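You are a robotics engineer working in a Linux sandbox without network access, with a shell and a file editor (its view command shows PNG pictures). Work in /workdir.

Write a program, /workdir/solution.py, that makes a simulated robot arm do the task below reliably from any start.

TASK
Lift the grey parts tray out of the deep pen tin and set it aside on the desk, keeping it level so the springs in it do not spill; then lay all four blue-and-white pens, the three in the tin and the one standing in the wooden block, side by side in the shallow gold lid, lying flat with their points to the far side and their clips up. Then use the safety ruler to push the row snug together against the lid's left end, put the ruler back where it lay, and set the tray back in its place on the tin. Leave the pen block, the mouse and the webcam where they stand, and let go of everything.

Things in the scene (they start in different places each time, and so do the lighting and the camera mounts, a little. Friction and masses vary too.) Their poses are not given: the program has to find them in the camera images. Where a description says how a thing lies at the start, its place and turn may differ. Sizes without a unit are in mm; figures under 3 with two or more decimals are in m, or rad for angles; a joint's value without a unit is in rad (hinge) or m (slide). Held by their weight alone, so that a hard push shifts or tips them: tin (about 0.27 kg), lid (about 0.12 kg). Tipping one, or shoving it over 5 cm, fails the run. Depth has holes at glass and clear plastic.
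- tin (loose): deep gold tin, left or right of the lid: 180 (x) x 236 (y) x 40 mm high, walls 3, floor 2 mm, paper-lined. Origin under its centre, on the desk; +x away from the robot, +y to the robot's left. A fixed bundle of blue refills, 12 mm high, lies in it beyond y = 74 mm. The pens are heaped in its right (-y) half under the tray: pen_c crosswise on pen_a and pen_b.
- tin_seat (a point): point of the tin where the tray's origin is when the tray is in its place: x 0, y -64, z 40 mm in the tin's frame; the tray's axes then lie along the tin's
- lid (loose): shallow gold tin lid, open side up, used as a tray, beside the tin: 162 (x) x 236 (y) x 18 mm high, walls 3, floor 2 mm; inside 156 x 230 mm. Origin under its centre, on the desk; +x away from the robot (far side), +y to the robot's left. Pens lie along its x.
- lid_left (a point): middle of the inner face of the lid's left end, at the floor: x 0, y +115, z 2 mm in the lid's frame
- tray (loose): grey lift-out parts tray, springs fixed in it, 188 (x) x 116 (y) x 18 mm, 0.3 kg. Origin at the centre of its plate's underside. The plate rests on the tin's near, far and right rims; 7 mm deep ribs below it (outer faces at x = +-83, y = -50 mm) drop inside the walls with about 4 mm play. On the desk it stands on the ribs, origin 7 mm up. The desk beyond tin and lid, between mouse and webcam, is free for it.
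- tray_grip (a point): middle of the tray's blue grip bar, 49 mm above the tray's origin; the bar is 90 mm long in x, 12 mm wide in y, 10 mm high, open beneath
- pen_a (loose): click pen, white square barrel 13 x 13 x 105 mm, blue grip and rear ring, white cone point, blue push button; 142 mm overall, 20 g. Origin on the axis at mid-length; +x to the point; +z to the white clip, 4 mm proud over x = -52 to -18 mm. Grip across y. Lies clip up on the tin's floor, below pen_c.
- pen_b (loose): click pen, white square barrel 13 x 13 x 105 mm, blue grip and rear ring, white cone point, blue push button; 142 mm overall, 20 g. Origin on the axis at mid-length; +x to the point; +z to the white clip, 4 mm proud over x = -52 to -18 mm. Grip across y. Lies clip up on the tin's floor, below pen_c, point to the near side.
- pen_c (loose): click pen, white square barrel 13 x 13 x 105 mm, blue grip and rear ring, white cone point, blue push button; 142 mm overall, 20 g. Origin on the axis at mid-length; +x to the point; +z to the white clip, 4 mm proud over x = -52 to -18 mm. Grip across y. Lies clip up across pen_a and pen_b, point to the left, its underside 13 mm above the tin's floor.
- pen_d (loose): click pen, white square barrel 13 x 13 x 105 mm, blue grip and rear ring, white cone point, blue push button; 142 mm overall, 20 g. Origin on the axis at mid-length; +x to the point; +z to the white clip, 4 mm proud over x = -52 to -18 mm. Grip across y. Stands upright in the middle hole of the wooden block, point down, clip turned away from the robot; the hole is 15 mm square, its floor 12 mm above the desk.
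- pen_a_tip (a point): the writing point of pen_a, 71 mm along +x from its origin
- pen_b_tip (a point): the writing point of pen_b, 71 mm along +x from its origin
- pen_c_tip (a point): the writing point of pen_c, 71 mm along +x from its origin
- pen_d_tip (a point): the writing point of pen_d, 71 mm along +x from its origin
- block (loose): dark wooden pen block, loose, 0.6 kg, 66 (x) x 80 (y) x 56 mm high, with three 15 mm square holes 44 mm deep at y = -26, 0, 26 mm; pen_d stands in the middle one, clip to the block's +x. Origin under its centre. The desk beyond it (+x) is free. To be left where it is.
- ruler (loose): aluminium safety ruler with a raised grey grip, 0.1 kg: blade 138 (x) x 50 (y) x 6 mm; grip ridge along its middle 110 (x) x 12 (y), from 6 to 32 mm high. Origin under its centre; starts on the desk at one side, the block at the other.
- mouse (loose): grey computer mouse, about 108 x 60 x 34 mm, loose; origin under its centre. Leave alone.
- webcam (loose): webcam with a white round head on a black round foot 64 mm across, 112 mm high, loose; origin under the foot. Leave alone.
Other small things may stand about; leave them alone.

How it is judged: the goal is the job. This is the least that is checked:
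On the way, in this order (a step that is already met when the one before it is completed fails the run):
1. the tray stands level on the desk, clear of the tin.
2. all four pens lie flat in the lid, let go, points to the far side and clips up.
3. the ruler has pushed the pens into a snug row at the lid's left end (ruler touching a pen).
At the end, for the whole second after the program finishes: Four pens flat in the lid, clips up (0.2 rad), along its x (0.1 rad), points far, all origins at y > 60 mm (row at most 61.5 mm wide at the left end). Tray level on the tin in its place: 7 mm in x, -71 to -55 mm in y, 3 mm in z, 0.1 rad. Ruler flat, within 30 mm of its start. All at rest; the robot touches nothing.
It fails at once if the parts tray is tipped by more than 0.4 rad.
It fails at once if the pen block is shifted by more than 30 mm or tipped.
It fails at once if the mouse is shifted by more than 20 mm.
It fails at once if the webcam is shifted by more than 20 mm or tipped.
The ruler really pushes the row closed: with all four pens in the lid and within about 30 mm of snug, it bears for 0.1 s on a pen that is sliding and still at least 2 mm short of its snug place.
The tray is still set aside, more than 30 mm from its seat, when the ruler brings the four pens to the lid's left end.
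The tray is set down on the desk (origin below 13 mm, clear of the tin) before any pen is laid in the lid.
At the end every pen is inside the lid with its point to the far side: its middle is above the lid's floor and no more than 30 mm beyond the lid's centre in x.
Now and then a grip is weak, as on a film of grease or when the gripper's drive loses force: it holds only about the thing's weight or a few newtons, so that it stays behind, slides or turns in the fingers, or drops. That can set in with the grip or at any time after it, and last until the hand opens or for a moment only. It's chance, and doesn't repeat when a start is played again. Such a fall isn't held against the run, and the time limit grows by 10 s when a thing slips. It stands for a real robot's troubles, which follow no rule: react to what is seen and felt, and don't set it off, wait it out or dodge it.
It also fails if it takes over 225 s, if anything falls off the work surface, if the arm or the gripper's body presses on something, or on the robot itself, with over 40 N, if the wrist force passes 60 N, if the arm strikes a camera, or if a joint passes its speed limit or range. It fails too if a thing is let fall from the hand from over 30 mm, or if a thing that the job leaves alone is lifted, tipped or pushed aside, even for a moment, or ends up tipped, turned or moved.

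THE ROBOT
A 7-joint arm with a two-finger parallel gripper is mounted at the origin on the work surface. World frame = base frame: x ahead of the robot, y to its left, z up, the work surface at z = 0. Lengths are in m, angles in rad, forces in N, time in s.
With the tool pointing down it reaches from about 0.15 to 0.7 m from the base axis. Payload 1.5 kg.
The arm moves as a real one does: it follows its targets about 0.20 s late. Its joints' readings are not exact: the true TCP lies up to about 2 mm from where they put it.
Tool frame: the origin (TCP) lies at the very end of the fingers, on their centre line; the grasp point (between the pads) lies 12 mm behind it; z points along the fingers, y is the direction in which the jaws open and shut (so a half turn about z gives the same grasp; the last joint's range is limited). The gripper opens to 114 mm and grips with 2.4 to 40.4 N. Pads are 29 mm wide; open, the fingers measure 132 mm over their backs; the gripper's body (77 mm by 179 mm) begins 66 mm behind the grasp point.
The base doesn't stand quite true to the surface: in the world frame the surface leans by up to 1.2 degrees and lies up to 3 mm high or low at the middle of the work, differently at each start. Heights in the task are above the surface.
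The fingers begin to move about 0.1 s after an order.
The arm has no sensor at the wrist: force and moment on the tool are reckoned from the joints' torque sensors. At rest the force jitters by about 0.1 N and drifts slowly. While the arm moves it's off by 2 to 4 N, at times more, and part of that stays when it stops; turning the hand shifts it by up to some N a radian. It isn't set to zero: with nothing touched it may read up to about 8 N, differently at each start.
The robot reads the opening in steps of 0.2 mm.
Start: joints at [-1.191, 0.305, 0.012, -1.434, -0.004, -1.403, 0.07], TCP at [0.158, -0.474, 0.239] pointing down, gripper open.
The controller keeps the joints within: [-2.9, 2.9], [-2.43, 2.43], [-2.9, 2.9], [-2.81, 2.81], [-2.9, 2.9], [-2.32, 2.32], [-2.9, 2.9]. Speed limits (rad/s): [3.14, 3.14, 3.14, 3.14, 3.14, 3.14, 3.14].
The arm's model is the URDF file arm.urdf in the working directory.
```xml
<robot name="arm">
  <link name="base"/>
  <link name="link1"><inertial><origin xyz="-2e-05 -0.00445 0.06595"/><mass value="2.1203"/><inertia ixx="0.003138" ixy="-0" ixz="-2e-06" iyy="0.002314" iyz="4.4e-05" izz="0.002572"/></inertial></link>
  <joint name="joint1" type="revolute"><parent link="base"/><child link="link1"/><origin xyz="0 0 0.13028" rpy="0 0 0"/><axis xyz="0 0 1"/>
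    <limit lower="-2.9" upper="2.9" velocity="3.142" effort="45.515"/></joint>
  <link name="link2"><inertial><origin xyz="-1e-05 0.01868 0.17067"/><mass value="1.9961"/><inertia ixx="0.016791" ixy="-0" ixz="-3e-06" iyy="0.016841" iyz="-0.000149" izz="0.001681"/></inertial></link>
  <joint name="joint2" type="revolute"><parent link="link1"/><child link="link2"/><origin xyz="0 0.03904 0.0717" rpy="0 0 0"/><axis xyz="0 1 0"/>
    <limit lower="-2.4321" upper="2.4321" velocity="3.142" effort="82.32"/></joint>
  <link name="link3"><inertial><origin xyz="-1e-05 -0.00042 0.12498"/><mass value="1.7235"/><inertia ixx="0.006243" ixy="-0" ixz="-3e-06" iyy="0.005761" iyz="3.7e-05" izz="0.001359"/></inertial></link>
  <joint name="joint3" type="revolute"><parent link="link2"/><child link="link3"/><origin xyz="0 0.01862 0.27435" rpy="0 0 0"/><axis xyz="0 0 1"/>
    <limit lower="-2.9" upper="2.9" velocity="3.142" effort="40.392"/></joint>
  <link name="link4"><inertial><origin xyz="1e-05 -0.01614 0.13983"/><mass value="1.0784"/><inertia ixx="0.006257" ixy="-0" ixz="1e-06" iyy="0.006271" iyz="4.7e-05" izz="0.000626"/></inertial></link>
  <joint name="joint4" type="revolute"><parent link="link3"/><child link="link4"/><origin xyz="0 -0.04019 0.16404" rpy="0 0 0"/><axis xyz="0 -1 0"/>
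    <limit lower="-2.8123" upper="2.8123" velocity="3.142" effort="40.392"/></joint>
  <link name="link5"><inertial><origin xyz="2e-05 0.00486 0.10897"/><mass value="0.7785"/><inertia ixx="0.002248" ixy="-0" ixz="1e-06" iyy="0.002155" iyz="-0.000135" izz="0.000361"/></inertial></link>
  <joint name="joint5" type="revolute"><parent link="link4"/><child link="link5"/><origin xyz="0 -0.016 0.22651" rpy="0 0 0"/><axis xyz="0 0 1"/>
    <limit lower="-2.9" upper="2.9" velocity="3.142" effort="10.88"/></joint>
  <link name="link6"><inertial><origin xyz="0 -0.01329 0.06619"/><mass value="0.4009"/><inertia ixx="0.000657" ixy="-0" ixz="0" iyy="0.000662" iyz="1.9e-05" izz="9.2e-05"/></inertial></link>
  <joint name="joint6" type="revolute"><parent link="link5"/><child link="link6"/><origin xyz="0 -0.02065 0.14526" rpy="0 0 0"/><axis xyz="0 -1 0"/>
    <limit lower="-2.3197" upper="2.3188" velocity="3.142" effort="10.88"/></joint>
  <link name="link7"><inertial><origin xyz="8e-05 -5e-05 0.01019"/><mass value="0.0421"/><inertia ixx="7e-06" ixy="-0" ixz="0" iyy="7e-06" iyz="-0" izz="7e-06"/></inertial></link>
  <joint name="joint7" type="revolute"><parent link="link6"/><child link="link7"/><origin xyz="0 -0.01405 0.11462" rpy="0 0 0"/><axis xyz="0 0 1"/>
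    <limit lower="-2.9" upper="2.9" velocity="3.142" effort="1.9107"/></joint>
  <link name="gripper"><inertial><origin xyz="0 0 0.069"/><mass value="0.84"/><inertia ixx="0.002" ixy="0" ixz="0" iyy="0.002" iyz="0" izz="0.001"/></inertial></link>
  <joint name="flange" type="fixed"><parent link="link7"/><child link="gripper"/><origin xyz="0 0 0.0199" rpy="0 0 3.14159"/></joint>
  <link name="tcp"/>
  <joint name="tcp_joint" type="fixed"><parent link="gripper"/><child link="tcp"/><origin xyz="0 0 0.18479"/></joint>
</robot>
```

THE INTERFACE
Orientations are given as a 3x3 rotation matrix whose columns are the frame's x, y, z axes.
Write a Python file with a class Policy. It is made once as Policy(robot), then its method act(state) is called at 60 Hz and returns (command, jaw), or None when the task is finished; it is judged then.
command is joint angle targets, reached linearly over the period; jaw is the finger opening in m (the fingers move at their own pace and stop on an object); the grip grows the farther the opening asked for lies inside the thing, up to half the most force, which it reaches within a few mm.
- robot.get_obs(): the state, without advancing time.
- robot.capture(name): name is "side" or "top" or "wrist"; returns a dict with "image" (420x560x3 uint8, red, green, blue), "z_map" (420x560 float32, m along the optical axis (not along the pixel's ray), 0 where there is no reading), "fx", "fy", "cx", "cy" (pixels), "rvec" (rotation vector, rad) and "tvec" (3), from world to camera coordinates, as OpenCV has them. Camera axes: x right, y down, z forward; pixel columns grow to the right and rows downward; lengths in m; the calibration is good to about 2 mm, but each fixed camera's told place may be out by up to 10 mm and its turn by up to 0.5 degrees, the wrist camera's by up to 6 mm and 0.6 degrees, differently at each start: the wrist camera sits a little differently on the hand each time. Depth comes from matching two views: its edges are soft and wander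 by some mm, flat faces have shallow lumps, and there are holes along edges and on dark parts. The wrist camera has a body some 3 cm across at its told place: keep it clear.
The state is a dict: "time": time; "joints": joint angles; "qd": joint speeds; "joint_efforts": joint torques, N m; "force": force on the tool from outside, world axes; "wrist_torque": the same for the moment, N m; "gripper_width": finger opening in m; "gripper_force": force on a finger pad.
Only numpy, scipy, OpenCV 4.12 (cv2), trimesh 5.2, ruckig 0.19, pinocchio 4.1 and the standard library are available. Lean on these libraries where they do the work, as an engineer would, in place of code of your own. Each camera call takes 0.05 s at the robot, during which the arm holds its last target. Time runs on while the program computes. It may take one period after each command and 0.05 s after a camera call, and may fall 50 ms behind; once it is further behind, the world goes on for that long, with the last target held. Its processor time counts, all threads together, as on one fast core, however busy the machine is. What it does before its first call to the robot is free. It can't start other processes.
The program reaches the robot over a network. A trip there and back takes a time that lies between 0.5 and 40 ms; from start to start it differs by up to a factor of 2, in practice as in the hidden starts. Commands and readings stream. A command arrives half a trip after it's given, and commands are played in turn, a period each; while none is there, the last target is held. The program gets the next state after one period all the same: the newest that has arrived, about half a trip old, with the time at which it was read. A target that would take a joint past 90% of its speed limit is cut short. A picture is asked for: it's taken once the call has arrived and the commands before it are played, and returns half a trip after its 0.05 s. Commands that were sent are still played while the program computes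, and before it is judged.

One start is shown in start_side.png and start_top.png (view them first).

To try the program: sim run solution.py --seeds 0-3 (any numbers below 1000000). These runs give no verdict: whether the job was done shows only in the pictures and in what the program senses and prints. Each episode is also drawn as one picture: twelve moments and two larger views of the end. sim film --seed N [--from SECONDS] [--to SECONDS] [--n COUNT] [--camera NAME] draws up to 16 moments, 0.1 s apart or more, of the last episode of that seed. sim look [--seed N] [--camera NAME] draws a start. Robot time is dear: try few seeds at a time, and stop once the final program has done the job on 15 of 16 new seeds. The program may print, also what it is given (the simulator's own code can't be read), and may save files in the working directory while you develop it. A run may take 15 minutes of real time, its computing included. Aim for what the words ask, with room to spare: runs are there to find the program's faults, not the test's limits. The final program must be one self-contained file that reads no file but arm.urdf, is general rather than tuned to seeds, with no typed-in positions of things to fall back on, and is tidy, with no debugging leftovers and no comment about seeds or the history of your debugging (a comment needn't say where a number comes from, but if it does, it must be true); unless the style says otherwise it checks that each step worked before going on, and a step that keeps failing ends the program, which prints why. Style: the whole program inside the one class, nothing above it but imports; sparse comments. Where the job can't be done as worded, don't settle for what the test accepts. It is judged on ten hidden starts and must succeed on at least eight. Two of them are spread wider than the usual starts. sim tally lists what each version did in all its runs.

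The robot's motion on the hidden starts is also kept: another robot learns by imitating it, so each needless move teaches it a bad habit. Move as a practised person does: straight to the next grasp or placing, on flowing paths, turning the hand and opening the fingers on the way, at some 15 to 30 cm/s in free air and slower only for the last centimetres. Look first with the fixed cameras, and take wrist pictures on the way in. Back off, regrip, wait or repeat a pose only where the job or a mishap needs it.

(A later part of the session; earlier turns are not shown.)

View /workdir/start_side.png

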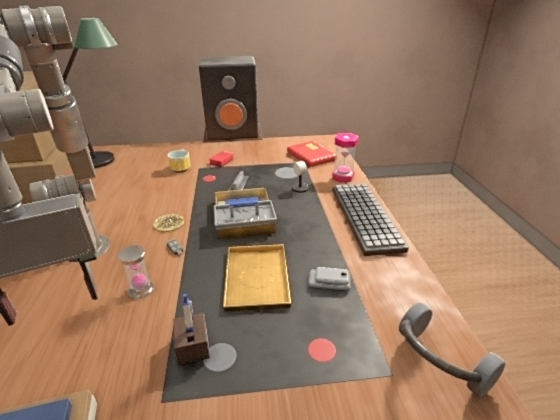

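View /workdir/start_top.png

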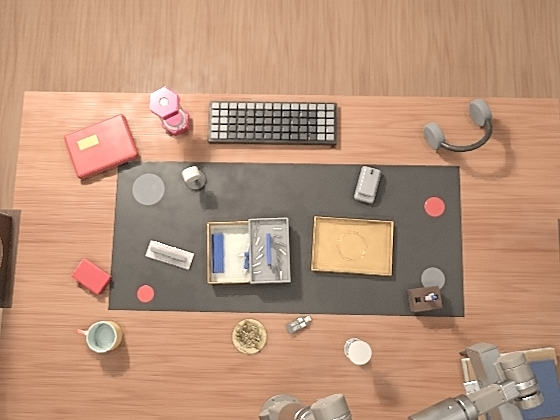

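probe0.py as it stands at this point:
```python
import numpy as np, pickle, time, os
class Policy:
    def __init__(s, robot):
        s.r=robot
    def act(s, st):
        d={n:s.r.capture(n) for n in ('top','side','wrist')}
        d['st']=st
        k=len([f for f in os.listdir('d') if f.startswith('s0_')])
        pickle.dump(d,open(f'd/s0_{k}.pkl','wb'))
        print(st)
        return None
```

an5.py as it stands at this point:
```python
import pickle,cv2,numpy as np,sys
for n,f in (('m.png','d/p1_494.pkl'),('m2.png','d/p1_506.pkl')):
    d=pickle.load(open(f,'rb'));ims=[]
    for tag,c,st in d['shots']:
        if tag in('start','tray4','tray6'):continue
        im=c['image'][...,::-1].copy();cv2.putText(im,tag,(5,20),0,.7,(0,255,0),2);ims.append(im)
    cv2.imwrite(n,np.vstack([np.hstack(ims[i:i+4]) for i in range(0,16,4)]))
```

```bash
cd /workdir; cat > solution.py <<'E'
import cv2
import numpy as np
import pinocchio as pin
import ruckig
from scipy.optimize import least_squares


class Policy:
    """Everything is reckoned in the desk's frame. A place is (x, y, yaw); a hand pose is
    (x, y, height, yaw, pitch, roll, elbow swivel). Motion is a sum of overlapping strokes."""

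    DT, LEAD = 1 / 60, 0.09
    CELL = 0.004
    TIN, LID, TRAY = (0.18, 0.236), (0.162, 0.236), (0.188, 0.116)
    BLOCK, RULER = (0.066, 0.08), (0.138, 0.05)
    TIN_RIM, LID_RIM, FLOOR, BLOCK_TOP = 0.04, 0.018, 0.002, 0.056
    SEAT_Y, LID_LEFT = -0.064, 0.115
    PEN, PEN_HALF, PEN_GRIP, PEN_BUTTON = 0.013, 0.071, 0.0365, -0.062
    SLOTS = (0.093, 0.0655, 0.038, 0.0105)
    BITE = 0.021

    class Mishap(Exception):
        pass

    class GiveUp(Exception):
        pass

    def __init__(self, robot):
        cv2.setNumThreads(1)
        self.robot = robot
        self.model = pin.buildModelFromUrdf("arm.urdf")
        self.data = self.model.createData()
        self.tcp = self.model.getFrameId("tcp")
        self.desk = pin.SE3.Identity()
        self.strokes, self.pace = [], 1.0
        self.pose = self.held = None
        self.jaw = 0.114
        self.filled, self.loose, self.pen_in_block = set(), [], True
        self.job = self.run()

    def act(self, state):
        self.state = state
        try:
            if self.held is not None and state["gripper_width"] < self.held - 0.005:
                self.held = None
                self.job.throw(self.Mishap("it slipped out of the fingers"))
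            else:
                next(self.job)
        except StopIteration:
            return None
        except self.GiveUp as why:
            print("Stopped:", why)
            return None
        self.pose = self.goal.copy()
        for s in self.strokes:
            s["t"] += self.DT * self.pace
            self.pose += s["path"](s["timing"].at_time(np.clip(s["t"], 0, s["T"]))[0][0]) - s["path"](1.0)
        self.strokes = [s for s in self.strokes if s["t"] < s["T"]]
        before, self.q = self.q, self.ik(self.pose, self.q, 2)[0]
        self.fade *= 0.93
        # Leading the targets makes up for part of the arm's lag.
        return self.q + self.fade + (self.q - before) * self.LEAD / self.DT, self.jaw

    # ---- the job

    def run(self):
        self.survey()
        yield from self.attempt("setting the tray aside", self.set_tray_aside)
        while len(self.filled) < 4:
            yield from self.attempt("laying a pen", self.lay_next_pen, 6)
        self.row_snug = False
        yield from self.attempt("closing the row with the ruler", self.use_ruler)
        yield from self.attempt("putting the tray back", self.put_tray_back)
        yield from self.arrive(0.2)
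        print("Done.")

    def attempt(self, name, step, tries=4):
        for _ in range(tries):
            try:
                yield from step()
                print(f"{self.state['time']:5.1f} s  {name}: ok")
                return
            except self.Mishap as mishap:
                print(f"{self.state['time']:5.1f} s  {name}: {mishap}")
                yield from self.halt()
                yield from self.release(0.012)
        raise self.GiveUp(f"{name} failed {tries} times")

    def set_tray_aside(self):
        yield from self.take_tray(lambda: self.aside[2])
        turned = self.goal[3] - self.tray[2]
        yield from self.travel(self.hand(self.aside, 0.07, self.aside[2] + turned), 0.097, 0.094, hang=0.04)
        self.tray = self.aside.copy()
        yield from self.set_down(self.aside, 0.061)
        bar = yield from self.leave(self.find_bar, 0.1)
        if bar is None or abs(bar["at"][2] - 0.056) > 0.004 or abs(bar["pitch"]) > 0.06:
            raise self.Mishap("the tray does not stand level on the desk")

    def put_tray_back(self):
        yield from self.take_tray(lambda: self.tin[2])
        turned = self.goal[3] - self.tray[2]
        seat = self.on(self.tin, 0, self.SEAT_Y + 0.002)
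        yield from self.travel(self.hand(seat, 0.094, seat[2] + turned), 0.1, 0.094, hang=0.04)
        self.tray = seat
        yield from self.set_down(seat, 0.094)
        bar = yield from self.leave(self.find_seated_bar, 0.14)
        if bar is None:
            raise self.Mishap("the tray is not in sight")
        x, y = self.within(self.tin, bar["at"])
        rise, turn = bar["at"][2] - 0.089, self.tray[2] - self.tin[2]
        print(f"tray on the tin: x {x * 1e3:.1f}, y {y * 1e3:.1f}, {rise * 1e3:+.1f} mm high, turned {turn:.3f}")
        if abs(x) > 0.006 or abs(y + 0.063) > 0.007 or rise > 0.0028 or max(abs(turn), abs(bar["pitch"])) > 0.06:
            raise self.Mishap("the tray is not in its seat")

    def take_tray(self, final_yaw):
        self.marks.pop("tray", None)
        on_tin = self.inside(self.tin, self.TIN, self.tray, 0.03)
        height = 0.115 if on_tin else 0.08
        guess = self.choose_grasp(self.tray, height, self.tray, final_yaw() - self.tray[2])
        bar = yield from self.approach(guess, height + 0.05, self.find_bar, 0.05, "the tray")
        grasp = self.grasp_on(bar, self.BITE - 0.005, guess[3])
        yield from self.grip(grasp, bar["at"][2] + 0.012, 0.034, 0.012)

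    def use_ruler(self):
        target = self.ruler_home if self.row_snug else self.lid
        turn = self.wrap(target[2] - self.ruler[2], np.pi)
        guess = self.choose_grasp(self.ruler, 0.06, target, turn)
        ridge = yield from self.approach(guess, 0.11, self.find_ridge, 0.06, "the ruler")
        if self.ruler_home is None:
            self.ruler_home = self.ruler.copy()
        yield from self.grip(self.grasp_on(ridge, self.BITE - 0.005, guess[3]), ridge["at"][2] + 0.015, 0.03, 0.012)
        if not self.row_snug:
            yield from self.push_row()
        home = self.ruler_home
        yaw = self.reachable_yaw(home, 0.04, home[2])
        yield from self.travel(self.hand(home, 0.04, yaw), 0.05, 0.04, hang=0.011, radius=0.075)
        yield from self.set_down(home, 0.032)
        ridge = yield from self.leave(self.find_ridge, 0.09)
        if ridge is None or np.linalg.norm(self.ruler[:2] - home[:2]) > 0.015 or abs(ridge["pitch"]) > 0.06:
            raise self.Mishap("the ruler does not lie where it lay")

    def push_row(self):
        blade = self.RULER[1] / 2
        start = min(self.SLOTS) - self.PEN / 2 - blade - 0.012
        snug = self.LID_LEFT - 4 * self.PEN - blade
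        yaw = self.reachable_yaw(self.on(self.lid, 0, snug), 0.04, self.lid[2])
        yield from self.travel(self.hand(self.on(self.lid, 0, start), 0.042, yaw), 0.065, 0.045, 0.011, 0.075)
        view = self.look()
        self.lid = self.find_rim(view, self.lid, self.LID, self.LID_RIM)
        top = self.FLOOR + 0.003 + 0.032
        yield from self.lower(self.holding(view, self.on(self.lid, 0, start), top), 0.036, 0.2)
        end = snug + 0.001
        for _ in range(3):
            shift = self.on(self.lid, 0, end - start)[:2] - self.lid[:2]
            self.stroke(np.r_[shift, np.zeros(5)], 0.08, 0.3)
            yield from self.arrive(0.2)
            view = self.look()
            before, self.lid = self.lid, self.find_rim(view, self.lid, self.LID, self.LID_RIM)
            width = self.row_width(view)
            print(f"row {width * 1e3:.1f} mm wide, lid moved {np.linalg.norm(self.lid[:2] - before[:2]) * 1e3:.1f} mm")
            if width < 4 * self.PEN + 0.004:
                self.row_snug = True
                self.stroke(np.r_[self.on(self.lid, 0, -0.005)[:2] - self.lid[:2], np.zeros(5)])
                yield from self.until(0.15)
                return
            start, end = 0, min(width - 4 * self.PEN, 0.012)
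        raise self.GiveUp("the row of pens does not close")

    def lay_next_pen(self):
        slot = min(set(range(4)) - self.filled)
        if self.pen_in_block:
            hold = yield from self.take_upright_pen()
        else:
            hold = yield from self.take_lying_pen(slot)
        yield from self.lay_pen(slot, hold)
        yield from self.leave(lambda view: self.review(view) and slot in self.filled or None, 0.085, 0.045)
        if slot not in self.filled:
            raise self.Mishap("the pen does not lie as it should")

    def take_upright_pen(self):
        self.marks["block"] = np.array([np.r_[self.block[:2], 0.158]])
        guess = self.hand(self.block, 0.172, self.block[2])
        top = yield from self.approach(guess, 0.195, self.find_upright_pen, 0.04, "the pen in the block")
        yield from self.grip(self.hand(top, 0.1205, self.block[2]), 0.16, 0.032, self.PEN)
        self.pen_in_block = False
        self.marks["block"] = self.outline(self.block, self.BLOCK, self.BLOCK_TOP)
        return dict(side=1, droop=np.pi / 2, along=-0.045, depth=0.0075)

    def take_lying_pen(self, slot):
        if not self.loose:
            place = self.on(self.tin, 0, -0.05)
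            self.loose = [dict(at=np.r_[place[:2], 0.02], yaw=place[2] + np.pi / 2, pitch=0.0)]
        target = self.on(self.lid, 0, self.SLOTS[slot])

        def plan(pen, height):
            place = np.r_[pen["at"][:2], pen["yaw"]]
            return self.choose_grasp(place, height, target, self.wrap(target[2] - place[2]), either_way=True)

        def find(view):
            self.review(view)
            near = [p for p in self.loose if p.get("view") is view and np.linalg.norm(p["at"] - pen["at"]) < 0.045]
            return min(near, key=lambda p: np.linalg.norm(p["at"] - pen["at"]) - 3 * p["at"][2], default=None)

        highest = max(p["at"][2] for p in self.loose)
        pen = min((p for p in self.loose if p["at"][2] > highest - 0.006),
                  key=lambda p: abs(self.wrap(p["yaw"] - self.lid[2])))
        self.loose = [p for p in self.loose if p is not pen]
        pen = yield from self.approach(plan(pen, 0.06), 0.11, find, 0.045, "the pen")
        self.tin = self.find_rim(pen["view"], self.tin, self.TIN, self.TIN_RIM)
        self.loose = [p for p in self.loose if p is not pen]
        along, opening = self.finger_room(pen)
        grasp = self.grasp_on(dict(pen, at=pen["at"] + along * pen["axis"]), 0.004, plan(pen, 0.06)[3])
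        yield from self.grip(grasp, 0.047, opening, self.PEN)
        return dict(side=np.sign(np.cos(grasp[3] - pen["yaw"])), droop=0.0, along=along, depth=0.004)

    def lay_pen(self, slot, hold):
        y, side = self.SLOTS[slot], hold["side"]
        yaw = self.reachable_yaw(self.on(self.lid, 0, y), 0.03, self.lid[2] + (side < 0) * np.pi, 2 * np.pi)
        flipped = yaw - self.lid[2]

        def swing(angle, lift=0.0):
            # The hand's pose when the pen, its lower end on the lid's floor, rises at this angle.
            end = 1 if hold["droop"] >= 0 else -1
            arm = self.PEN_HALF - end * hold["along"]
            rise = max(arm * np.sin(angle), (arm - 0.018) * np.sin(angle) + self.PEN / 2 * np.cos(angle))
            lean = max(abs(hold["droop"]) - 0.95, 0) * np.clip((angle - 0.3) / 0.65, 0, 1)
            x = end * (self.PEN_HALF - arm * np.cos(angle) + hold["depth"] * np.sin(lean))
            height = max(rise - hold["depth"] * np.cos(lean), 0.0025) + self.FLOOR + lift
            return self.hand(self.on(self.lid, x, y), height, self.lid[2] + flipped, -end * side * lean)

        steep = min(hold["droop"], 0.95)
        hang = 0.11 * np.sin(hold["droop"])
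        yield from self.travel(swing(steep, 0.035), 0.07 + hang, 0.03 + 1.3 * hang, hang + 0.003, 0.075)
        view = self.look()
        self.lid = self.find_rim(view, self.lid, self.LID, self.LID_RIM)
        if not steep:
            self.pen_in_hand(view, hold)
        steep = min(abs(hold["droop"]), 0.95)
        if steep > 0.3:
            yield from self.lower(swing(steep), swing(steep, 0.022)[2], 0.25)
            self.jaw = self.held - 0.0012
            start, bottom = swing(steep), swing(0.3)
            arc = np.array([swing(a) - start for a in np.linspace(steep, 0.3, 5)])
            curve = np.polynomial.polynomial.polyfit(np.linspace(0, 1, 5), arc, 4)
            self.stroke(bottom - start, 0.12, 0.4, path=lambda s: np.polynomial.polynomial.polyval(s, curve))
            yield from self.until(0.1)
            self.pen_in_hand(self.look(), hold)
        yield from self.lower(swing(0), 0.024 if steep <= 0.3 else 0.03)

    # ---- skills

    def approach(self, guess, over, find, opening, name):
        yield from self.travel(guess, over, self.goal[2] + 0.02, jaw=opening)
        found = find(self.look())
        if found is None:
            self.stroke(np.r_[0, 0, 0.04, 0, 0, 0, 0])
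            self.jaw = 0.09
            yield from self.arrive(0.2)
            found = find(self.look())
        if found is None:
            raise self.Mishap(f"{name} is not in sight")
        return found

    def grip(self, grasp, enter, opening, width):
        self.jaw = opening
        if (yield from self.lower(grasp, enter, 0.03)):
            raise self.Mishap("the fingers met something on the way down")
        self.jaw = 0.0
        for tick in range(60):
            yield
            if tick > 8 and self.state["gripper_force"] > 10 or self.state["gripper_width"] < width - 0.004:
                break
        yield from self.wait(0.05)
        if abs(self.state["gripper_width"] - width) > 0.003:
            raise self.Mishap(f"the fingers closed to {self.state['gripper_width'] * 1e3:.1f} mm")
        self.held = self.state["gripper_width"]

    def set_down(self, place, top):
        pose = self.holding(self.look(), place, top - 0.0005)
        yield from self.lower(pose, pose[2] + 0.013)

    def release(self, gap):
        self.held = None
        self.jaw = min(self.state["gripper_width"] + gap, 0.114)
        yield from self.wait(0.17)

    def leave(self, find, height, opening=0.05):
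        yield from self.release(0.006)
        clear = self.goal[2] + 0.018
        self.stroke(np.r_[0, 0, height - self.goal[2], 0, 0, 0, 0])
        while self.pose[2] < clear:
            yield
        self.jaw = opening
        yield from self.until(0.12)
        found = find(self.look())
        if found is None:
            yield from self.arrive(0.25)
            found = find(self.look())
        return found

    def grasp_on(self, bar, bite, yaw):
        yaw += self.wrap(bar["yaw"] - yaw, np.pi)
        pitch = bar["pitch"] * np.sign(np.cos(yaw - bar["yaw"])) * (abs(bar["pitch"]) > 0.05)
        at = bar["at"] + bite * self.turn(yaw, pitch, 0)[:, 2]
        return self.hand(at, at[2], yaw, pitch)

    def holding(self, view, place, top):
        """The hand pose that has the held bar level over a place, its upper face at the height top."""
        P = self.cloud(view, 2, view["tool"].inverse() * view["pose"]).reshape(-1, 3)
        P = P[(abs(P[:, 1]) < 0.003) & (abs(P[:, 0] - 0.028) < 0.011) & (abs(P[:, 2] + 0.015) < 0.025)]
        slope, z = np.polyfit(P[:, 0], P[:, 2], 1) if len(P) > 15 else (0.0, -self.BITE)
        if abs(slope) < 0.07 and len(P) > 15:
            slope, z = 0.0, np.median(P[:, 2])
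        print(f"DBG holding slope {slope:.3f} z {z*1e3:.1f} n {len(P)}")
        yaw, pitch = self.goal[3] + self.wrap(place[2] - self.goal[3], np.pi), -np.arctan(slope)
        at = np.r_[place[:2], top] - z * self.turn(yaw, pitch, 0)[:, 2]
        return self.hand(at, at[2], yaw, pitch)

    def choose_grasp(self, place, height, target, turn, either_way=False):
        """Of the grasps half a turn apart, the one needing the least turning there and on to the target."""
        options = []
        nearest = self.goal[3] + self.wrap(place[2] - self.goal[3], np.pi)
        for yaw in nearest + np.pi * np.array([0, -1, 1]):
            for then in turn + 2 * np.pi * np.array([0, -1, 1] if either_way else [0]):
                options.append((abs(yaw - self.goal[3]) + abs(then) + 0.3 * abs(yaw + then) + 0.2 * abs(yaw), yaw, then))
        for _, yaw, then in sorted(options):
            if self.swivel(place, height, yaw) is not None and self.swivel(target, height, yaw + then) is not None:
                return self.hand(place, height, yaw)
        raise self.GiveUp("no grasp is within reach")

    def reachable_yaw(self, place, height, yaw, period=np.pi):
        options = self.goal[3] + self.wrap(yaw - self.goal[3], period) + period * np.array([0, -1, 1])
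        for option in sorted(options, key=lambda o: abs(o - self.goal[3])):
            if self.swivel(place, height, option) is not None:
                return option
        raise self.GiveUp("a placing is out of reach")

    # ---- motion

    def fk(self, q):
        pin.framesForwardKinematics(self.model, self.data, np.asarray(q, float))
        return self.data.oMf[self.tcp].copy()

    def turn(self, yaw, pitch, roll):
        return pin.rpy.rpyToMatrix(np.pi + roll, pitch, yaw)

    def ik(self, pose, q, steps):
        want = self.desk * pin.SE3(self.turn(*pose[3:6]), pose[:3])
        q, free = q.copy(), [0, 1, 3, 4, 5, 6]
        q[2] = pose[6]
        for _ in range(steps):
            T = self.fk(q)
            error = np.r_[want.translation - T.translation, pin.log3(want.rotation @ T.rotation.T)]
            if np.linalg.norm(error) < 1e-6:
                break
            J = pin.computeFrameJacobian(self.model, self.data, q, self.tcp, pin.LOCAL_WORLD_ALIGNED)[:, free]
            q[free] += np.clip(np.linalg.solve(J.T @ J + 1e-5 * np.eye(6), J.T @ error), -0.4, 0.4)
        return q, np.linalg.norm(error)

    def swivel(self, place, height, yaw, pitch=0.0, roll=0.0):
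        """The least elbow swivel that keeps the last joint off its limit; None if out of reach."""
        bearing = np.arctan2(place[1], place[0])
        if abs(bearing - yaw) > 3.3:
            return None
        q = np.array([bearing, 0.5, 0, -1.4, 0, -1.25, bearing - yaw])
        for swivel in np.sign(yaw - bearing) * np.arange(0, 0.8, 0.15):
            q, error = self.ik(np.r_[place[:2], height, yaw, pitch, roll, swivel], q, 10)
            if error > 1e-4 or q[3] > -0.2:
                return None
            if abs(q[6]) < 2.78:
                return swivel
        return None

    def hand(self, place, height, yaw, pitch=0.0, roll=0.0):
        swivel = self.swivel(place, height, yaw, pitch, roll)
        if swivel is None:
            raise self.GiveUp("a pose is out of reach")
        return np.r_[place[:2], height, yaw, pitch, roll, swivel]

    def stroke(self, step, speed=0.28, accel=1.0, path=None, least=None):
        span = max(np.linalg.norm(step[:3]), *(abs(step[3:]) * [0.16, 0.3, 0.3, 0.3]), 1e-5)
        limits, timing = ruckig.InputParameter(1), ruckig.Trajectory(1)
        limits.target_position, limits.minimum_duration = [1.0], least
        limits.max_velocity, limits.max_acceleration, limits.max_jerk = [speed / span], [accel / span], [6 * accel / span]
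        ruckig.Ruckig(1).calculate(limits, timing)
        stroke = dict(t=0.0, T=timing.duration, timing=timing, path=path or (lambda s: s * step))
        self.strokes.append(stroke)
        self.goal = self.goal + step
        return stroke

    def time_to(self, stroke, share):
        times = np.linspace(0, stroke["T"], 30)
        return np.interp(share, [stroke["timing"].at_time(t)[0][0] for t in times], times) - stroke["t"]

    def remaining(self):
        return max((s["T"] - s["t"] for s in self.strokes), default=0.0)

    def travel(self, goal, over, leave, hang=0.0, radius=0.04, jaw=None):
        """Rise, cross and sink in one arc that clears what stands on the way; returns just before arriving."""
        start, up = self.goal.copy(), np.eye(7)[2]
        share = np.linspace(0.01, 0.99, 25)
        marks = np.vstack(list(self.marks.values()))
        apart = np.linalg.norm(start[:2] + share[:, None, None] * (goal - start)[:2] - marks[:, :2], axis=2)
        need = np.maximum(np.where(apart < radius, marks[:, 2] + hang + 0.012, 0),
                          np.where(apart < 0.115, marks[:, 2] - 0.058, 0)).max(1)
        top = max(over, need.max(), start[2], goal[2])
        need[0] = max(need[0], min(leave, top))
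        rise = self.stroke(up * (top - start[2]))
        cross = self.stroke((goal - start) * (1 - up))
        sink = self.stroke(up * (goal[2] - top), 0.2, 0.6)
        low = need > start[2]
        if low.any():
            lifted = self.time_to(rise, (need - start[2])[low] / max(top - start[2], 1e-6))
            cross["t"] = -max(0, (lifted - self.time_to(cross, share[low])).max())
        arrival = cross["T"] - cross["t"]
        high = need > goal[2]
        passed = self.time_to(cross, share[high]) - self.time_to(sink, (top - need[high]) / max(top - goal[2], 1e-6))
        sink["t"] = -max(0, arrival - 0.55 * sink["T"] - 0.1, *passed)
        while cross["T"] - cross["t"] > 0.2 or rise["T"] - rise["t"] > 0.2:
            if jaw is not None and cross["t"] >= 0:
                self.jaw = jaw
            yield

    def lower(self, goal, enter, early=-0.1):
        """Sink onto the goal, lined up by the height enter; tells whether something stopped the hand."""
        up, start = np.eye(7)[2], self.goal[2]
        lined_up = self.stroke((goal - self.goal) * (1 - up), accel=0.8)["T"]
        sink = self.stroke(up * (goal[2] - start), 0.2, 0.5)
        if start > goal[2]:
            sink["t"] = -max(0, 0.85 * lined_up - self.time_to(sink, (start - enter) / (start - goal[2])))
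        free = self.state["force"][2]
        for _ in range(int((self.remaining() - early) / self.DT)):
            yield
            if self.state["force"][2] - free > 12:
                self.strokes, self.goal = [], self.pose.copy()
                self.goal[2] = (self.desk.inverse() * self.fk(self.state["joints"])).translation[2]
                self.refit(self.goal)
                return True
        return False

    def halt(self):
        while self.pace > 0 and self.strokes:
            self.pace = max(self.pace - self.DT / 0.25, 0)
            yield
        self.strokes, self.goal, self.pace = [], self.pose.copy(), 1.0

    def refit(self, pose):
        """Solve the joints afresh for a pose and let the jump fade out."""
        q = self.ik(pose, self.q, 5)[0]
        self.fade, self.q, self.pose = self.fade + self.q - q, q, pose.copy()

    def wait(self, seconds):
        for _ in range(round(seconds / self.DT)):
            yield

    def until(self, left):
        while self.remaining() > left:
            yield

    def arrive(self, settle):
        yield from self.until(0)
        yield from self.wait(settle)

    # ---- plane geometry

    def wrap(self, angle, period=2 * np.pi):
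        return (angle + period / 2) % period - period / 2

    def on(self, place, x, y):
        c, s = np.cos(place[2]), np.sin(place[2])
        return place + [c * x - s * y, s * x + c * y, 0]

    def within(self, place, P):
        c, s = np.cos(place[2]), np.sin(place[2])
        return (P[..., :2] - place[:2]) @ np.array([[c, -s], [s, c]])

    def inside(self, place, size, P, margin):
        return (abs(self.within(place, P)) < np.array(size) / 2 + margin).all(-1)

    def border(self, size, count):
        t, half = np.linspace(-0.46, 0.46, count), np.full(count, 0.5)
        points = np.vstack([np.c_[half, t], np.c_[-half, t], np.c_[t, half], np.c_[t, -half]]) * size
        return points, np.repeat([[1, 0], [-1, 0], [0, 1], [0, -1]], count, 0)

    def outline(self, place, size, height):
        return np.array([np.r_[self.on(place, *p)[:2], height] for p in self.border(size, 8)[0]])

    # ---- cameras

    def capture(self, name):
        c = self.robot.capture(name)
        pose = pin.SE3(cv2.Rodrigues(np.asarray(c["rvec"], float))[0], np.ravel(c["tvec"]).astype(float)).inverse()
        return dict(rgb=c["image"], z=c["z_map"], pose=pose, f=np.array([c["fx"], c["fy"]]), c=np.array([c["cx"], c["cy"]]))

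    def project(self, view, P):
        Q = (P - view["pose"].translation) @ view["pose"].rotation
        return Q[..., :2] / Q[..., 2:] * view["f"] + view["c"]

    def rays(self, view, uv, pose):
        return ((uv - view["c"]) / view["f"]) @ pose.rotation[:, :2].T + pose.rotation[:, 2]

    def cloud(self, view, step, pose=None):
        pose = view["pose"] if pose is None else pose
        v, u = np.mgrid[0:view["z"].shape[0]:step, 0:view["z"].shape[1]:step]
        z = view["z"][::step, ::step]
        return pose.translation + self.rays(view, np.dstack([u, v]), pose) * np.where(z > 0, z, np.nan)[..., None]

    def sample(self, view, image, P):
        uv = self.project(view, P).astype("f4")
        return cv2.remap(image, uv.reshape(len(uv), -1, 2), None, cv2.INTER_LINEAR).reshape(uv.shape[:-1] + image.shape[2:])

    def look(self, view=None):
        """A wrist picture; the bare desk in it refines the desk's plane and the camera's tilt on the hand."""
        view = view or self.capture("wrist")
        tool = view["pose"] * self.told_mount.inverse()
        Q = self.cloud(view, 8, self.mount).reshape(-1, 3)
        P = Q @ tool.rotation.T + tool.translation
        A = np.c_[P[:, :2], np.ones(len(P)), -np.cross(Q, tool.rotation[2])[:, :2]]
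        off = P[:, 2] - A @ self.fit
        bare = abs(off) < (0.03 if self.pose is None else 0.008)
        bare &= ~self.inside(self.tin, self.TIN, P, 0.025) & ~self.inside(self.lid, self.LID, P, 0.025)
        if bare.sum() > 100:
            bare &= abs(off - np.median(off[bare])) < 0.003
            self.normal = 0.8 * self.normal + np.c_[A[bare].T @ A[bare], A[bare].T @ P[bare, 2]] / 1000
            system = self.normal + self.prior
            self.fit = np.linalg.solve(system[:, :5], system[:, 5])
            self.desk = self.plane_frame(self.fit)
            if self.pose is not None:
                self.refit(self.pose)
        view["tool"] = self.desk.inverse() * tool
        view["pose"] = view["tool"] * pin.exp6(np.r_[0, 0, 0, self.fit[3:], 0]) * self.mount
        return view

    def plane_frame(self, plane):
        return pin.SE3(pin.exp3(np.r_[plane[1], -plane[0], 0]), np.r_[0, 0, plane[2]])

    def calibrate(self, view):
        """Find the wrist camera's true mount from the outline of the open fingers."""
        told = self.told_mount = self.fk(self.state["joints"]).inverse() * view["pose"]
        edges = []
        for s in (1, -1):
            y = s * self.state["gripper_width"] / 2
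            edges += [([-0.011, y, -0.0006], [0.011, y, -0.0006], [0, -s, 0]),
                      ([-0.0142, y, -0.003], [-0.0142, y, -0.022], [-1, 0, 0]),
                      ([0.0132, y + s * 0.004, 0], [0.0132, y + s * 0.007, 0], [1, 0, 0]),
                      ([0.0132, y + s * 0.0084, -0.003], [0.0132, y + s * 0.0084, -0.012], [0, s, 0])]
        first, last, out = np.array(edges).transpose(1, 0, 2)
        P = np.linspace(first, last, 12, axis=1).reshape(-1, 3)
        along, out = np.repeat(last - first, 12, 0), np.repeat(out, 12, 0)
        grey = cv2.GaussianBlur(cv2.cvtColor(view["rgb"], cv2.COLOR_RGB2GRAY).astype("f4"), (0, 0), 0.7)

        def pixels(x, points=P):
            return self.project(dict(view, pose=pin.exp6(x) * told), points)

        x = np.zeros(6)
        for reach in (22, 8, 3, 3):
            uv = pixels(x)
            n = (pixels(x, P + 0.01 * along) - uv)[:, ::-1] * [1, -1]
            n *= (np.sign(((pixels(x, P + 0.001 * out) - uv) * n).sum(1)) / np.linalg.norm(n, axis=1))[:, None]
            s = np.arange(-reach, reach + 0.1, 0.25)
            line = cv2.remap(grey, (uv[:, None] + n[:, None] * s[:, None]).astype("f4"), None, cv2.INTER_CUBIC)
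            edge = uv + n * s[2:-2][(line[:, 4:] - line[:, :-4]).argmax(1), None]
            fit = least_squares(lambda x: np.r_[((pixels(x) - edge) * n).sum(1), x / np.repeat([0.01, 0.003], 3)],
                                x, loss="soft_l1", f_scale=0.5, x_scale=0.001, max_nfev=12)
            x = fit.x
        if np.median(abs(fit.fun)) > 0.7:
            raise self.GiveUp("the fingers cannot be made out in the wrist picture")
        self.mount = pin.exp6(x) * told

    # ---- the first look, from above

    def survey(self):
        view, wrist = self.capture("top"), self.capture("wrist")
        self.calibrate(wrist)
        P = self.cloud(view, 3).reshape(-1, 3)
        P = P[(P[:, 0] > 0.15) & (np.hypot(P[:, 0], P[:, 1]) < 0.85) & (abs(P[:, 2]) < 0.06)]
        A, keep = np.c_[P[:, :2], np.ones(len(P))], slice(None)
        for band in (0.02, 0.01, 0.006, 0.006):
            plane = np.linalg.lstsq(A[keep], P[keep, 2], rcond=None)[0]
            keep = abs(A @ plane - P[:, 2]) < band
        view["pose"] = self.plane_frame(plane).inverse() * view["pose"]
        self.fit, self.normal = np.r_[plane, 0, 0], np.zeros((5, 6))
        weight = np.diag([0.004, 0.004, 0.0005, 0.01, 0.01])
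        self.prior = np.c_[weight, weight @ self.fit]
        self.map_desk(view)
        self.look(wrist)
        self.q, self.fade = np.array(self.state["joints"]), np.zeros(7)
        T = self.desk.inverse() * self.fk(self.q)
        self.goal = np.r_[T.translation, np.arctan2(T.rotation[1, 0], T.rotation[0, 0]), 0, 0, self.q[2]]
        self.refit(self.goal)

    def map_desk(self, view):
        P = self.cloud(view, 1)
        seen = np.isfinite(P[..., 2]).astype("f4")
        height = cv2.blur(np.nan_to_num(P[..., 2]).astype("f4"), (3, 3)) / np.maximum(cv2.blur(seen, (3, 3)), 0.01)
        xy = np.dstack(np.meshgrid(np.arange(0.16, 0.95, self.CELL), np.arange(-0.68, 0.68, self.CELL), indexing="ij"))
        ground = np.dstack([xy, np.zeros(xy.shape[:2])])
        H = self.sample(view, height, ground)
        r, g, b = cv2.split(self.sample(view, view["rgb"], ground).astype("f4") + 1)
        raised = np.clip(H / 0.045, 0, 1)
        reach = np.hypot(xy[..., 0], xy[..., 1]) < 0.82
        eye = view["pose"].translation

        def find(name, terms, yaws, top, where, least):
            best = (-np.inf,)
            for yaw in yaws:
                score = sum(cv2.filter2D(f.astype("f4"), -1, self.stencil(size, yaw, 0.012)) for f, size in terms)
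                _, peak, _, (j, i) = cv2.minMaxLoc(score, where.astype("u1"))
                best = max(best, (peak, i, j, yaw))
            peak, i, j, yaw = best
            if peak < least:
                raise self.GiveUp(f"the {name} cannot be found")
            return np.r_[xy[i, j] + (eye[:2] - xy[i, j]) * top / eye[2], yaw]

        square = np.arange(-0.48, 0.49, 0.08)
        blue = np.clip((b - r) / (b + r) * 8, 0, 1) * (H > 0.05)
        self.tray = find("tray", [(raised, self.TRAY), (blue, (0.09, 0.012))], square, 0.06, reach, 0.5)
        self.tin = self.on(self.tray, 0, -self.SEAT_Y)
        reach &= ~self.inside(self.tin, self.TIN, xy, 0.02)
        gold = np.clip((g - b) / (g + b) * 8 - 0.6, 0, 1) * (r < 1.45 * g) * (1 - raised)
        self.lid = find("lid", [(gold, self.LID)], square, 0.01, reach, 0.15)
        reach &= ~self.inside(self.lid, self.LID, xy, 0.02)
        brown = cv2.morphologyEx(((r > 1.17 * g) & (g < 160)).astype("u1"), cv2.MORPH_CLOSE, np.ones((5, 5)))
        is_low = cv2.blur(H, (9, 9)) < 0.02
        self.block = find("pen block", [(raised, self.BLOCK), (raised * brown, self.BLOCK)],
                          np.arange(-0.72, 0.73, 0.12), self.BLOCK_TOP, reach & ~is_low & (brown > 0), 0.6)
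        other_side = (xy[..., 1] - self.tin[1]) * (self.block[1] - self.tin[1]) < 0
        self.ruler = find("ruler", [(np.log(b), self.RULER)], np.arange(-1.57, 1.57, 0.13), 0.006,
                          reach & is_low & other_side, 0.12)
        self.ruler_home, self.registered = None, False

        P = np.dstack([P[..., :2], height])[::2, ::2].reshape(-1, 3)
        P = P[(P[:, 2] > 0.012) & (P[:, 2] < 0.2) & (P[:, 0] > 0.15) & (np.hypot(P[:, 0], P[:, 1]) < 1)]
        P = P[~self.inside(self.tin, self.TIN, P, 0.02) & ~self.inside(self.block, self.BLOCK, P, 0.02)]
        P = P[np.linalg.norm(P[:, :2] - self.fk(self.state["joints"]).translation[:2], axis=1) > 0.14]
        self.marks = dict(others=P[P[:, 2] > 0.03], block=np.array([np.r_[self.block[:2], 0.158]]),
                          tin=self.outline(self.tin, self.TIN, self.TIN_RIM),
                          lid=self.outline(self.lid, self.LID, self.LID_RIM))

        # Bare desk is flat and has the colour of the mat, of the wood or of a blend of the two.
        tint = np.dstack([np.log(r / g), np.log(g / b)])
        flat = abs(H) < 0.006
        ends = cv2.kmeans(tint[flat][::20], 2, None, (cv2.TERM_CRITERIA_MAX_ITER, 10, 0), 1, cv2.KMEANS_PP_CENTERS)[2]
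        across = (ends[1] - ends[0])[::-1] * [1, -1]
        taken = abs((tint - ends[0]) @ across) > 0.09 * np.linalg.norm(across)
        taken |= (self.sample(view, seen, ground) < 0.5) | (cv2.blur(H, (3, 3)) > 0.011)
        taken = cv2.morphologyEx(taken.astype("u1"), cv2.MORPH_OPEN, np.ones((3, 3))) > 0
        for place, size in ((self.tin, self.TIN), (self.lid, self.LID), (self.ruler, self.RULER), (self.block, self.BLOCK)):
            taken |= self.inside(place, size, xy, 0.004)
        taken = taken.astype("u1")
        for point in P[P[:, 2] > 0.07]:
            cv2.circle(taken, np.round((point[:2] - xy[0, 0]) / self.CELL).astype(int)[::-1].tolist(), 5, 1, -1)
        self.aside = self.free_place(xy, cv2.distanceTransform(1 - taken, cv2.DIST_L2, 3) * self.CELL)

    def stencil(self, size, yaw, ring):
        n = int((np.hypot(*size) / 2 + ring) / self.CELL) + 1
        grid = np.dstack(np.mgrid[-n:n + 1, -n:n + 1]) * self.CELL
        out = (abs(self.within(np.r_[0, 0, yaw], grid)) - np.array(size) / 2).max(2)
        inner, outer = (np.clip(0.5 - (out - e) / self.CELL, 0, 1) for e in (0, ring))
        return (inner / inner.sum() - (outer - inner) / (outer - inner).sum()).astype("f4")

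    def free_place(self, xy, room):
        """A roomy place for the tray, near and by preference beyond tin and lid, with a clear way to it."""
        tall = np.vstack([self.marks["others"], self.marks["block"]])
        tall = tall[tall[:, 2] > 0.045]
        options, xy = [], xy[::2, ::2]
        for turn in (0, np.pi / 2, -np.pi / 2):
            for yaw in {turn, turn + self.tray[2]}:
                footprint = (self.stencil(self.TRAY, yaw, self.CELL)[::2, ::2] > 0).astype("u1")
                gap = cv2.erode(room[::2, ::2], footprint, borderValue=0)
                radius = np.linalg.norm(xy, axis=2)
                cost = np.linalg.norm(xy - self.tray[:2], axis=2) + 0.04 * abs(yaw - self.tray[2])
                cost += 8 * np.maximum(0.035 - gap, 0) + 0.2 * (xy[..., 0] < self.tin[0] + 0.1)
                cost += 0.002 * np.sign(turn) * np.sign(self.tray[1])
                fits = (gap > 0.016) & (radius < 0.74) & (radius > 0.3)
                options += zip(cost[fits], *xy[fits].T, np.full(fits.sum(), yaw))
        for _, *place in sorted(options)[::3]:
            way = np.linspace(self.tray, place, 12)
            if not any(self.inside(p, self.TRAY, tall, 0.02).any() for p in way):
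                return np.array(place)
        raise self.GiveUp("there is no free place for the tray")

    # ---- close looks, from the wrist

    def blue(self, view):
        r, _, b = cv2.split(view["rgb"].astype("f4"))
        return (b - r > 0.1 * (b + r) + 4).astype("u1")

    def bars(self, view, mask, split=True):
        """Middle, axis, length and width of each patch of the mask, taken as a bar of square section."""
        size = 2 * int(0.0025 * view["f"][0] / view["pose"].translation[2]) + 1
        mask = cv2.morphologyEx(mask, cv2.MORPH_CLOSE, np.ones((3, 3)))
        mask = cv2.morphologyEx(mask, cv2.MORPH_OPEN, cv2.getStructuringElement(cv2.MORPH_ELLIPSE, (size, size)))
        count, labels, boxes, _ = cv2.connectedComponentsWithStats(mask)
        eye, found = view["pose"].translation, []
        for k in range(1, count):
            u0, v0, w, h, area = boxes[k]
            if not 20 < area < 9000:
                continue
            patch = np.pad(labels[v0:v0 + h, u0:u0 + w] == k, 1).astype("u1")
            v, u = np.nonzero(patch)
            depth = cv2.distanceTransform(patch, cv2.DIST_L2, 3)[v, u]
            u, v = u + u0 - 1, v + v0 - 1
            rays, z = self.rays(view, np.c_[u, v], view["pose"]), view["z"][v, u]
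            core = (z > 0) & (depth > 0.5 * depth.max())
            if core.sum() < 5:
                continue
            P = eye + rays[core] * z[core, None]
            flat = eye[:2] + rays[:, :2] * ((np.median(P[:, 2]) - eye[2]) / rays[:, 2:])
            way = np.linalg.eigh(np.cov(flat.T))[1][:, 1]
            along = (P[:, :2] - flat.mean(0)) @ way
            slope = np.polyfit(along, P[:, 2], 1)[0] if np.ptp(along) > 0.015 else 0.0
            axis = np.r_[way, slope] / np.hypot(1, slope)
            side = np.r_[-way[1], way[0], 0]
            up = np.cross(axis, side)
            top = np.percentile(P @ up, 65)
            width = min(np.ptp(flat @ side[:2]), 0.013)
            Q = eye + rays * ((top - 0.45 * width - eye @ up) / (rays @ up))[:, None]
            way = np.linalg.eigh(np.cov(Q.T))[1][:, 2]
            axis = way * np.sign(way @ axis)
            side = np.cross(up, axis)
            ends = np.percentile(Q @ axis, [2, 98])
            length = np.ptp(ends) / 0.96
            bar = dict(at=Q.mean(0) + axis * (ends.mean() - Q.mean(0) @ axis), axis=axis, length=length,
                       width=(Q @ side).std() * 12 ** 0.5, **self.heading(axis))
            low, high = np.percentile(P[:, 2], [10, 90])
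            if split and bar["width"] > 0.019 and length < 0.08 and high - low > 0.008:
                upper = self.cloud(view, 1)[..., 2] > high - 0.006
                found += [b for part in (upper, ~upper) for b in self.bars(view, ((labels == k) & part).astype("u1"), False)]
            else:
                found.append(bar)
        return found

    def heading(self, axis):
        return dict(yaw=np.arctan2(axis[1], axis[0]), pitch=-np.arcsin(axis[2]))

    def nearest_bar(self, bars, length, place):
        bars = [b for b in bars if abs(b["length"] - length - 0.002) < 0.01 and 0.008 < b["width"] < 0.022]
        bar = min(bars, key=lambda b: np.linalg.norm(b["at"][:2] - place[:2]), default=None)
        if bar is None:
            return None, place
        return bar, np.r_[bar["at"][:2], place[2] + self.wrap(bar["yaw"] - place[2], np.pi)]

    def find_bar(self, view):
        before = self.tray
        bars = [b for b in self.bars(view, self.blue(view)) if b["at"][2] > 0.04]
        bar, self.tray = self.nearest_bar(bars, 0.09, self.tray)
        if bar is None:
            return None
        self.marks["tray"] = self.outline(self.tray, (0.09, 0.012), bar["at"][2] + 0.005)
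        if not self.registered:
            # The tray, seen by both cameras, shows how far the top camera is out.
            self.registered, shift = True, np.r_[self.tray[:2] - before[:2], 0]
            self.lid, self.block, self.ruler, self.aside = (p + shift for p in (self.lid, self.block, self.ruler, self.aside))
            self.marks = {name: P + shift for name, P in self.marks.items()}
            self.tin = self.on(self.tray, 0, -self.SEAT_Y)
        return bar

    def find_seated_bar(self, view):
        self.tin = self.find_rim(view, self.tin, self.TIN, self.TIN_RIM)
        return self.find_bar(view)

    def find_ridge(self, view):
        P = self.cloud(view, 2)
        height = cv2.medianBlur(np.nan_to_num(P[..., 2]).astype("f4"), 3)
        size = int(0.015 * view["f"][0] / view["pose"].translation[2]) | 1
        proud = cv2.morphologyEx(height, cv2.MORPH_TOPHAT, cv2.getStructuringElement(cv2.MORPH_ELLIPSE, (size, size)))
        mask = cv2.resize(((proud > 0.016) & (height < view["tool"].translation[2] - 0.01)).astype("u1"), view["z"].shape[::-1])
        r, _, b = cv2.split(view["rgb"].astype("f4"))
        ridge, self.ruler = self.nearest_bar(self.bars(view, mask * (abs(r - b) < 0.2 * (r + b))), 0.11, self.ruler)
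        return ridge

    def find_rim(self, view, place, size, height):
        """Fit the outer edge of a gold rim, coarse to fine; keeps the place given if too little of it shows."""
        gold = view["rgb"].astype("f4") @ np.array([1, 0, -0.6], "f4")
        gold[(view["z"] > 0) & (view["z"] < 0.172)] = np.nan
        gold[[0, -1]] = gold[:, [0, -1]] = np.nan
        points, out = self.border(size, 14)
        best = place
        for step, count, span in ((0.004, 3, 0.004), (0.0013, 3, 0.0015), (0.0004, 2, 0.0007)):
            r = np.arange(-count, count + 1) * step
            tries = best + np.stack(np.meshgrid(r, r, r / 0.12), -1).reshape(-1, 3)
            x, y = np.vstack([points - span * out, points + span * out]).T
            c, s = np.cos(tries[:, 2:]), np.sin(tries[:, 2:])
            P = np.dstack([tries[:, :1] + c * x - s * y, tries[:, 1:2] + s * x + c * y, np.full((len(c), len(x)), height)])
            inner, outer = np.hsplit(self.sample(view, gold, P), 2)
            fall = np.nan_to_num(np.tanh((inner - outer) / 80))
            k = fall.sum(1).argmax()
            best, sides = tries[k], fall[k].reshape(2, 2, -1).mean(2)
        print("DBG rim", height, (best * 1e3).round(1), sides.ravel().round(2))
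        return best if sides.max(1).min() > 0.15 else place

    def find_upright_pen(self, view):
        P = self.cloud(view, 2).reshape(-1, 3)
        P = P[np.linalg.norm(P[:, :2] - self.block[:2], axis=1) < 0.075]
        face = P[(abs(P[:, 2] - self.BLOCK_TOP) < 0.005), :2]
        top = P[(abs(P[:, 2] - 0.15) < 0.008), :2]
        if len(face) < 200:
            return None
        yaws = self.block[2] + np.arange(-0.7, 0.7, 0.02)
        spans = [np.percentile(self.within(np.r_[0, 0, yaw], face), [1.5, 98.5], axis=0) for yaw in yaws]
        k = np.argmin([np.abs(np.ptp(s, axis=0) - 0.97 * np.array(self.BLOCK)).sum() for s in spans])
        self.block = self.on(np.r_[0, 0, yaws[k]], *spans[k].mean(0))
        top = top[np.linalg.norm(top - self.block[:2], axis=1) < 0.012]
        print("DBG block", (self.block * 1e3).round(1), np.ptp(spans[k], axis=0) * 1e3, len(top), np.median(top, 0) * 1e3)
        return (self.block[:2] + np.median(top, axis=0)) / 2 if len(top) > 5 else None

    def find_pens(self, view):
        """A pen shows as its blue grip and, in line with that, its blue button; a stripe marks the clip's face."""
        bars = self.bars(view, self.blue(view))
        red, pens = view["rgb"][..., 0].astype("f4"), []
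        for grip in (b for b in bars if 0.026 < b["length"] < 0.043 and 0.009 < b["width"] < 0.022):
            def misfit(button):
                line = grip["at"] - button["at"]
                return np.hypot(np.linalg.norm(line) - (self.PEN_GRIP - self.PEN_BUTTON),
                                0.4 * np.linalg.norm(np.cross(line, grip["axis"])))
            button = min((b for b in bars if b["length"] < 0.028), key=misfit, default=None)
            if button is None or misfit(button) > 0.009:
                continue
            axis = (grip["at"] - button["at"]) / np.linalg.norm(grip["at"] - button["at"])
            pen = dict(at=grip["at"] - self.PEN_GRIP * axis, axis=axis, view=view, **self.heading(axis))
            x, y = np.meshgrid(np.linspace(-0.014, 0.009, 12), np.linspace(-0.005, 0.005, 11), indexing="ij")
            face = np.dstack([x, y, np.full_like(x, self.PEN / 2)]) @ pin.rpy.rpyToMatrix(0, pen["pitch"], pen["yaw"]).T
            shade = self.sample(view, red, pen["at"] + face)
            pen["clip_up"] = np.mean(shade[:, 3:8].min(1) < 0.75 * np.minimum(shade[:, :3].max(1), shade[:, 8:].max(1))) > 0.3
            pen["dbg"] = (grip["length"], grip["width"], button["length"], button["width"], np.linalg.norm(grip["at"] - button["at"]))
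            pens.append(pen)
        return pens

    def review(self, view):
        """Sort the pens in sight into those well laid and those still to be picked up."""
        for pen in self.find_pens(view):
            x, y = self.within(self.lid, pen["at"])
            slot = int(np.argmin(abs(np.array(self.SLOTS) - y)))
            self.loose = [p for p in self.loose if np.linalg.norm(p["at"] - pen["at"]) > 0.02
                          or abs(self.wrap(p["yaw"] - pen["yaw"])) > 0.5]
            print("DBG pen", (np.r_[x, y, pen["at"][2]] * 1e3).round(1), "yaw %.3f pitch %.3f" % (self.wrap(pen["yaw"] - self.lid[2]), pen["pitch"]), pen["clip_up"], (np.array(pen["dbg"]) * 1e3).round(1))
            if (abs(x) < 0.01 and abs(y - self.SLOTS[slot]) < 0.007 and pen["at"][2] < 0.0125 and pen["clip_up"]
                    and abs(self.wrap(pen["yaw"] - self.lid[2])) < 0.12 and abs(pen["pitch"]) < 0.06):
                self.filled.add(slot)
            else:
                self.loose.append(pen)
        return True

    def finger_room(self, pen):
        """Where along a lying pen, and how far open, the fingers can come down beside it."""
        P = self.cloud(pen["view"], 3).reshape(-1, 3)
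        P = P[P[:, 2] < 0.052]
        x, y, z = ((P - pen["at"]) @ pin.rpy.rpyToMatrix(0, pen["pitch"], pen["yaw"])).T
        beside = (z > 0) & (abs(y) > 0.012)
        x, y = x[beside], abs(y[beside])
        options = [(along, opening) for opening in (0.026, 0.021, 0.017) for along in (0, -0.01, 0.01, -0.022)]
        return min(options, key=lambda o: max(np.sum((abs(x - o[0]) < 0.018) & (y < o[1] / 2 + 0.011)), 2))

    def pen_in_hand(self, view, hold):
        """Measure how far the held pen has turned and slid in the fingers."""
        to_tool, ahead = view["tool"].inverse(), self.PEN_GRIP if hold["side"] > 0 else self.PEN_BUTTON
        for bar in self.bars(view, self.blue(view)):
            x, y, z = to_tool.act(bar["at"]) + [0, 0, hold["depth"]]
            along = ahead - hold["side"] * np.hypot(x, z)
            if x > 0 and abs(y) < 0.005 and abs(along - hold["along"]) < 0.016 and bar["length"] < 0.043:
                print("DBG inhand", hold, "-> %.1f droop %.3f y %.1f len %.1f" % (along * 1e3, hold["side"] * np.arctan2(z, x), y * 1e3, bar["length"] * 1e3))
                hold.update(along=along, droop=hold["side"] * np.arctan2(z, x))
                return

    def row_width(self, view):
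        """How far from the lid's left end the pens' blue grips reach."""
        x, y = np.meshgrid(np.linspace(0.028, 0.044, 5), np.arange(0.0, self.LID_LEFT, 0.0005), indexing="ij")
        c, s = np.cos(self.lid[2]), np.sin(self.lid[2])
        P = np.dstack([self.lid[0] + c * x - s * y, self.lid[1] + s * x + c * y, np.full_like(x, 0.0145)])
        blue = self.sample(view, self.blue(view).astype("f4"), P).mean(0) > 0.5
        print("DBG row", "".join(".#"[int(b)] for b in blue[100:]))
        if blue.sum() * 0.0005 < 3 * self.PEN:
            return np.inf
        return self.LID_LEFT - y[0, blue].min()
E
cat > mk.py <<'E'
import sys
src=open('solution.py').read()
src+='''

_P=Policy
class Policy(_P):
    def __init__(s,robot):
        s.shots=[];s.log=[];s.cpu=[]
        class R:
            def capture(_,n):
                c=robot.capture(n);s.shots.append((n,c,s.state));return c
        super().__init__(R())
        s.name=None
    def act(s,st):
        import pickle,time,traceback
        t=time.process_time()
        try: r=super().act(st)
        except Exception: traceback.print_exc(file=__import__('sys').stdout); r=None
        if s.name is None: s.name='d/run_%d_%d.pkl'%(round(s.tray[0]*1000),round(s.tray[1]*1000))
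        if r is None:
            pickle.dump(dict(shots=s.shots,log=s.log,aside=s.aside),open(s.name,'wb'));print('saved',s.name)
        else: s.log.append((st,r,s.pose.copy(),(s.desk.inverse()*s.fk(st['joints'])).translation.copy()))
        return r
'''
if len(sys.argv)>1: src+=open(sys.argv[1]).read()
open('dev.py','w').write(src)
E
cat > off.py <<'E'
import pickle,time,glob
exec(open('solution.py').read())
np.set_printoptions(precision=3,suppress=True,linewidth=170)
class R:
    def capture(s,n): return s.d[n]
E
cat > an9.py <<'E'
exec(open('off.py').read())
out=[]
fp=Policy.free_place
def g(s,xy,room): s.room=room;s.xy=xy;return fp(s,xy,room)
Policy.free_place=g
for k in range(8):
    r=R();r.d=pickle.load(open(f'd/s0_{k}.pkl','rb'));p=Policy(r);p.state=r.d['st'];t=time.time();p.survey();print('%.2f'%(time.time()-t),p.tray,p.lid,p.block,p.ruler,p.aside,len(p.marks['others']),abs(p.fade).max())
    v=p.capture('top');v['pose']=p.plane_frame(np.linalg.solve(p.prior[:,:5],p.prior[:,5])).inverse()*v['pose']
    im=p.sample(v,v['rgb'],np.dstack([p.xy,p.room*0]))[...,::-1].copy();im[p.room==0,1]//=2;im=cv2.resize(im,None,fx=2,fy=2)
    for o,s in ((p.tray,p.TRAY),(p.aside,p.TRAY),(p.lid,p.LID),(p.block,p.BLOCK),(p.ruler,p.RULER)):
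        b=cv2.boxPoints((tuple(o[:2]),s,np.degrees(o[2])));cv2.polylines(im,[((b-p.xy[0,0])/.002)[:,::-1].astype('i4')],True,(0,255,0))
    out.append(im[::-1,::-1])
cv2.imwrite('m.png',np.vstack([np.hstack(out[i:i+2]) for i in range(0,8,2)]))
for f in ('d/p1_494.pkl','d/p1_506.pkl'):
    d=pickle.load(open(f,'rb'));r=R();p=Policy(r);r.d=dict(top=d['top'],wrist=d['shots'][0][1]);p.state=d['shots'][0][2];p.survey()
    for tag,c,st in d['shots'][1:]:
        r.d['wrist']=c;t=time.time();v=p.look();print(tag,p.fit*1e3)
        if tag in('moving','tray','tray2','tray7'): print(p.find_bar(v))
        if tag=='tray5': p.holding(v,p.tray,.06)
        if tag[:3]=='tin': p.review(v);p.tin=p.find_rim(v,p.tin,p.TIN,.04);print([p.finger_room(x) for x in p.loose])
        if tag=='lid': p.lid=p.find_rim(v,p.lid,p.LID,.018)
        if tag[:5]=='block': print(p.find_upright_pen(v))
        if tag[:5]=='ruler': print(p.find_ridge(v))
        print('   ms %.0f'%((time.time()-t)*1e3))
E
OMP_NUM_THREADS=1 python3 an9.py
```

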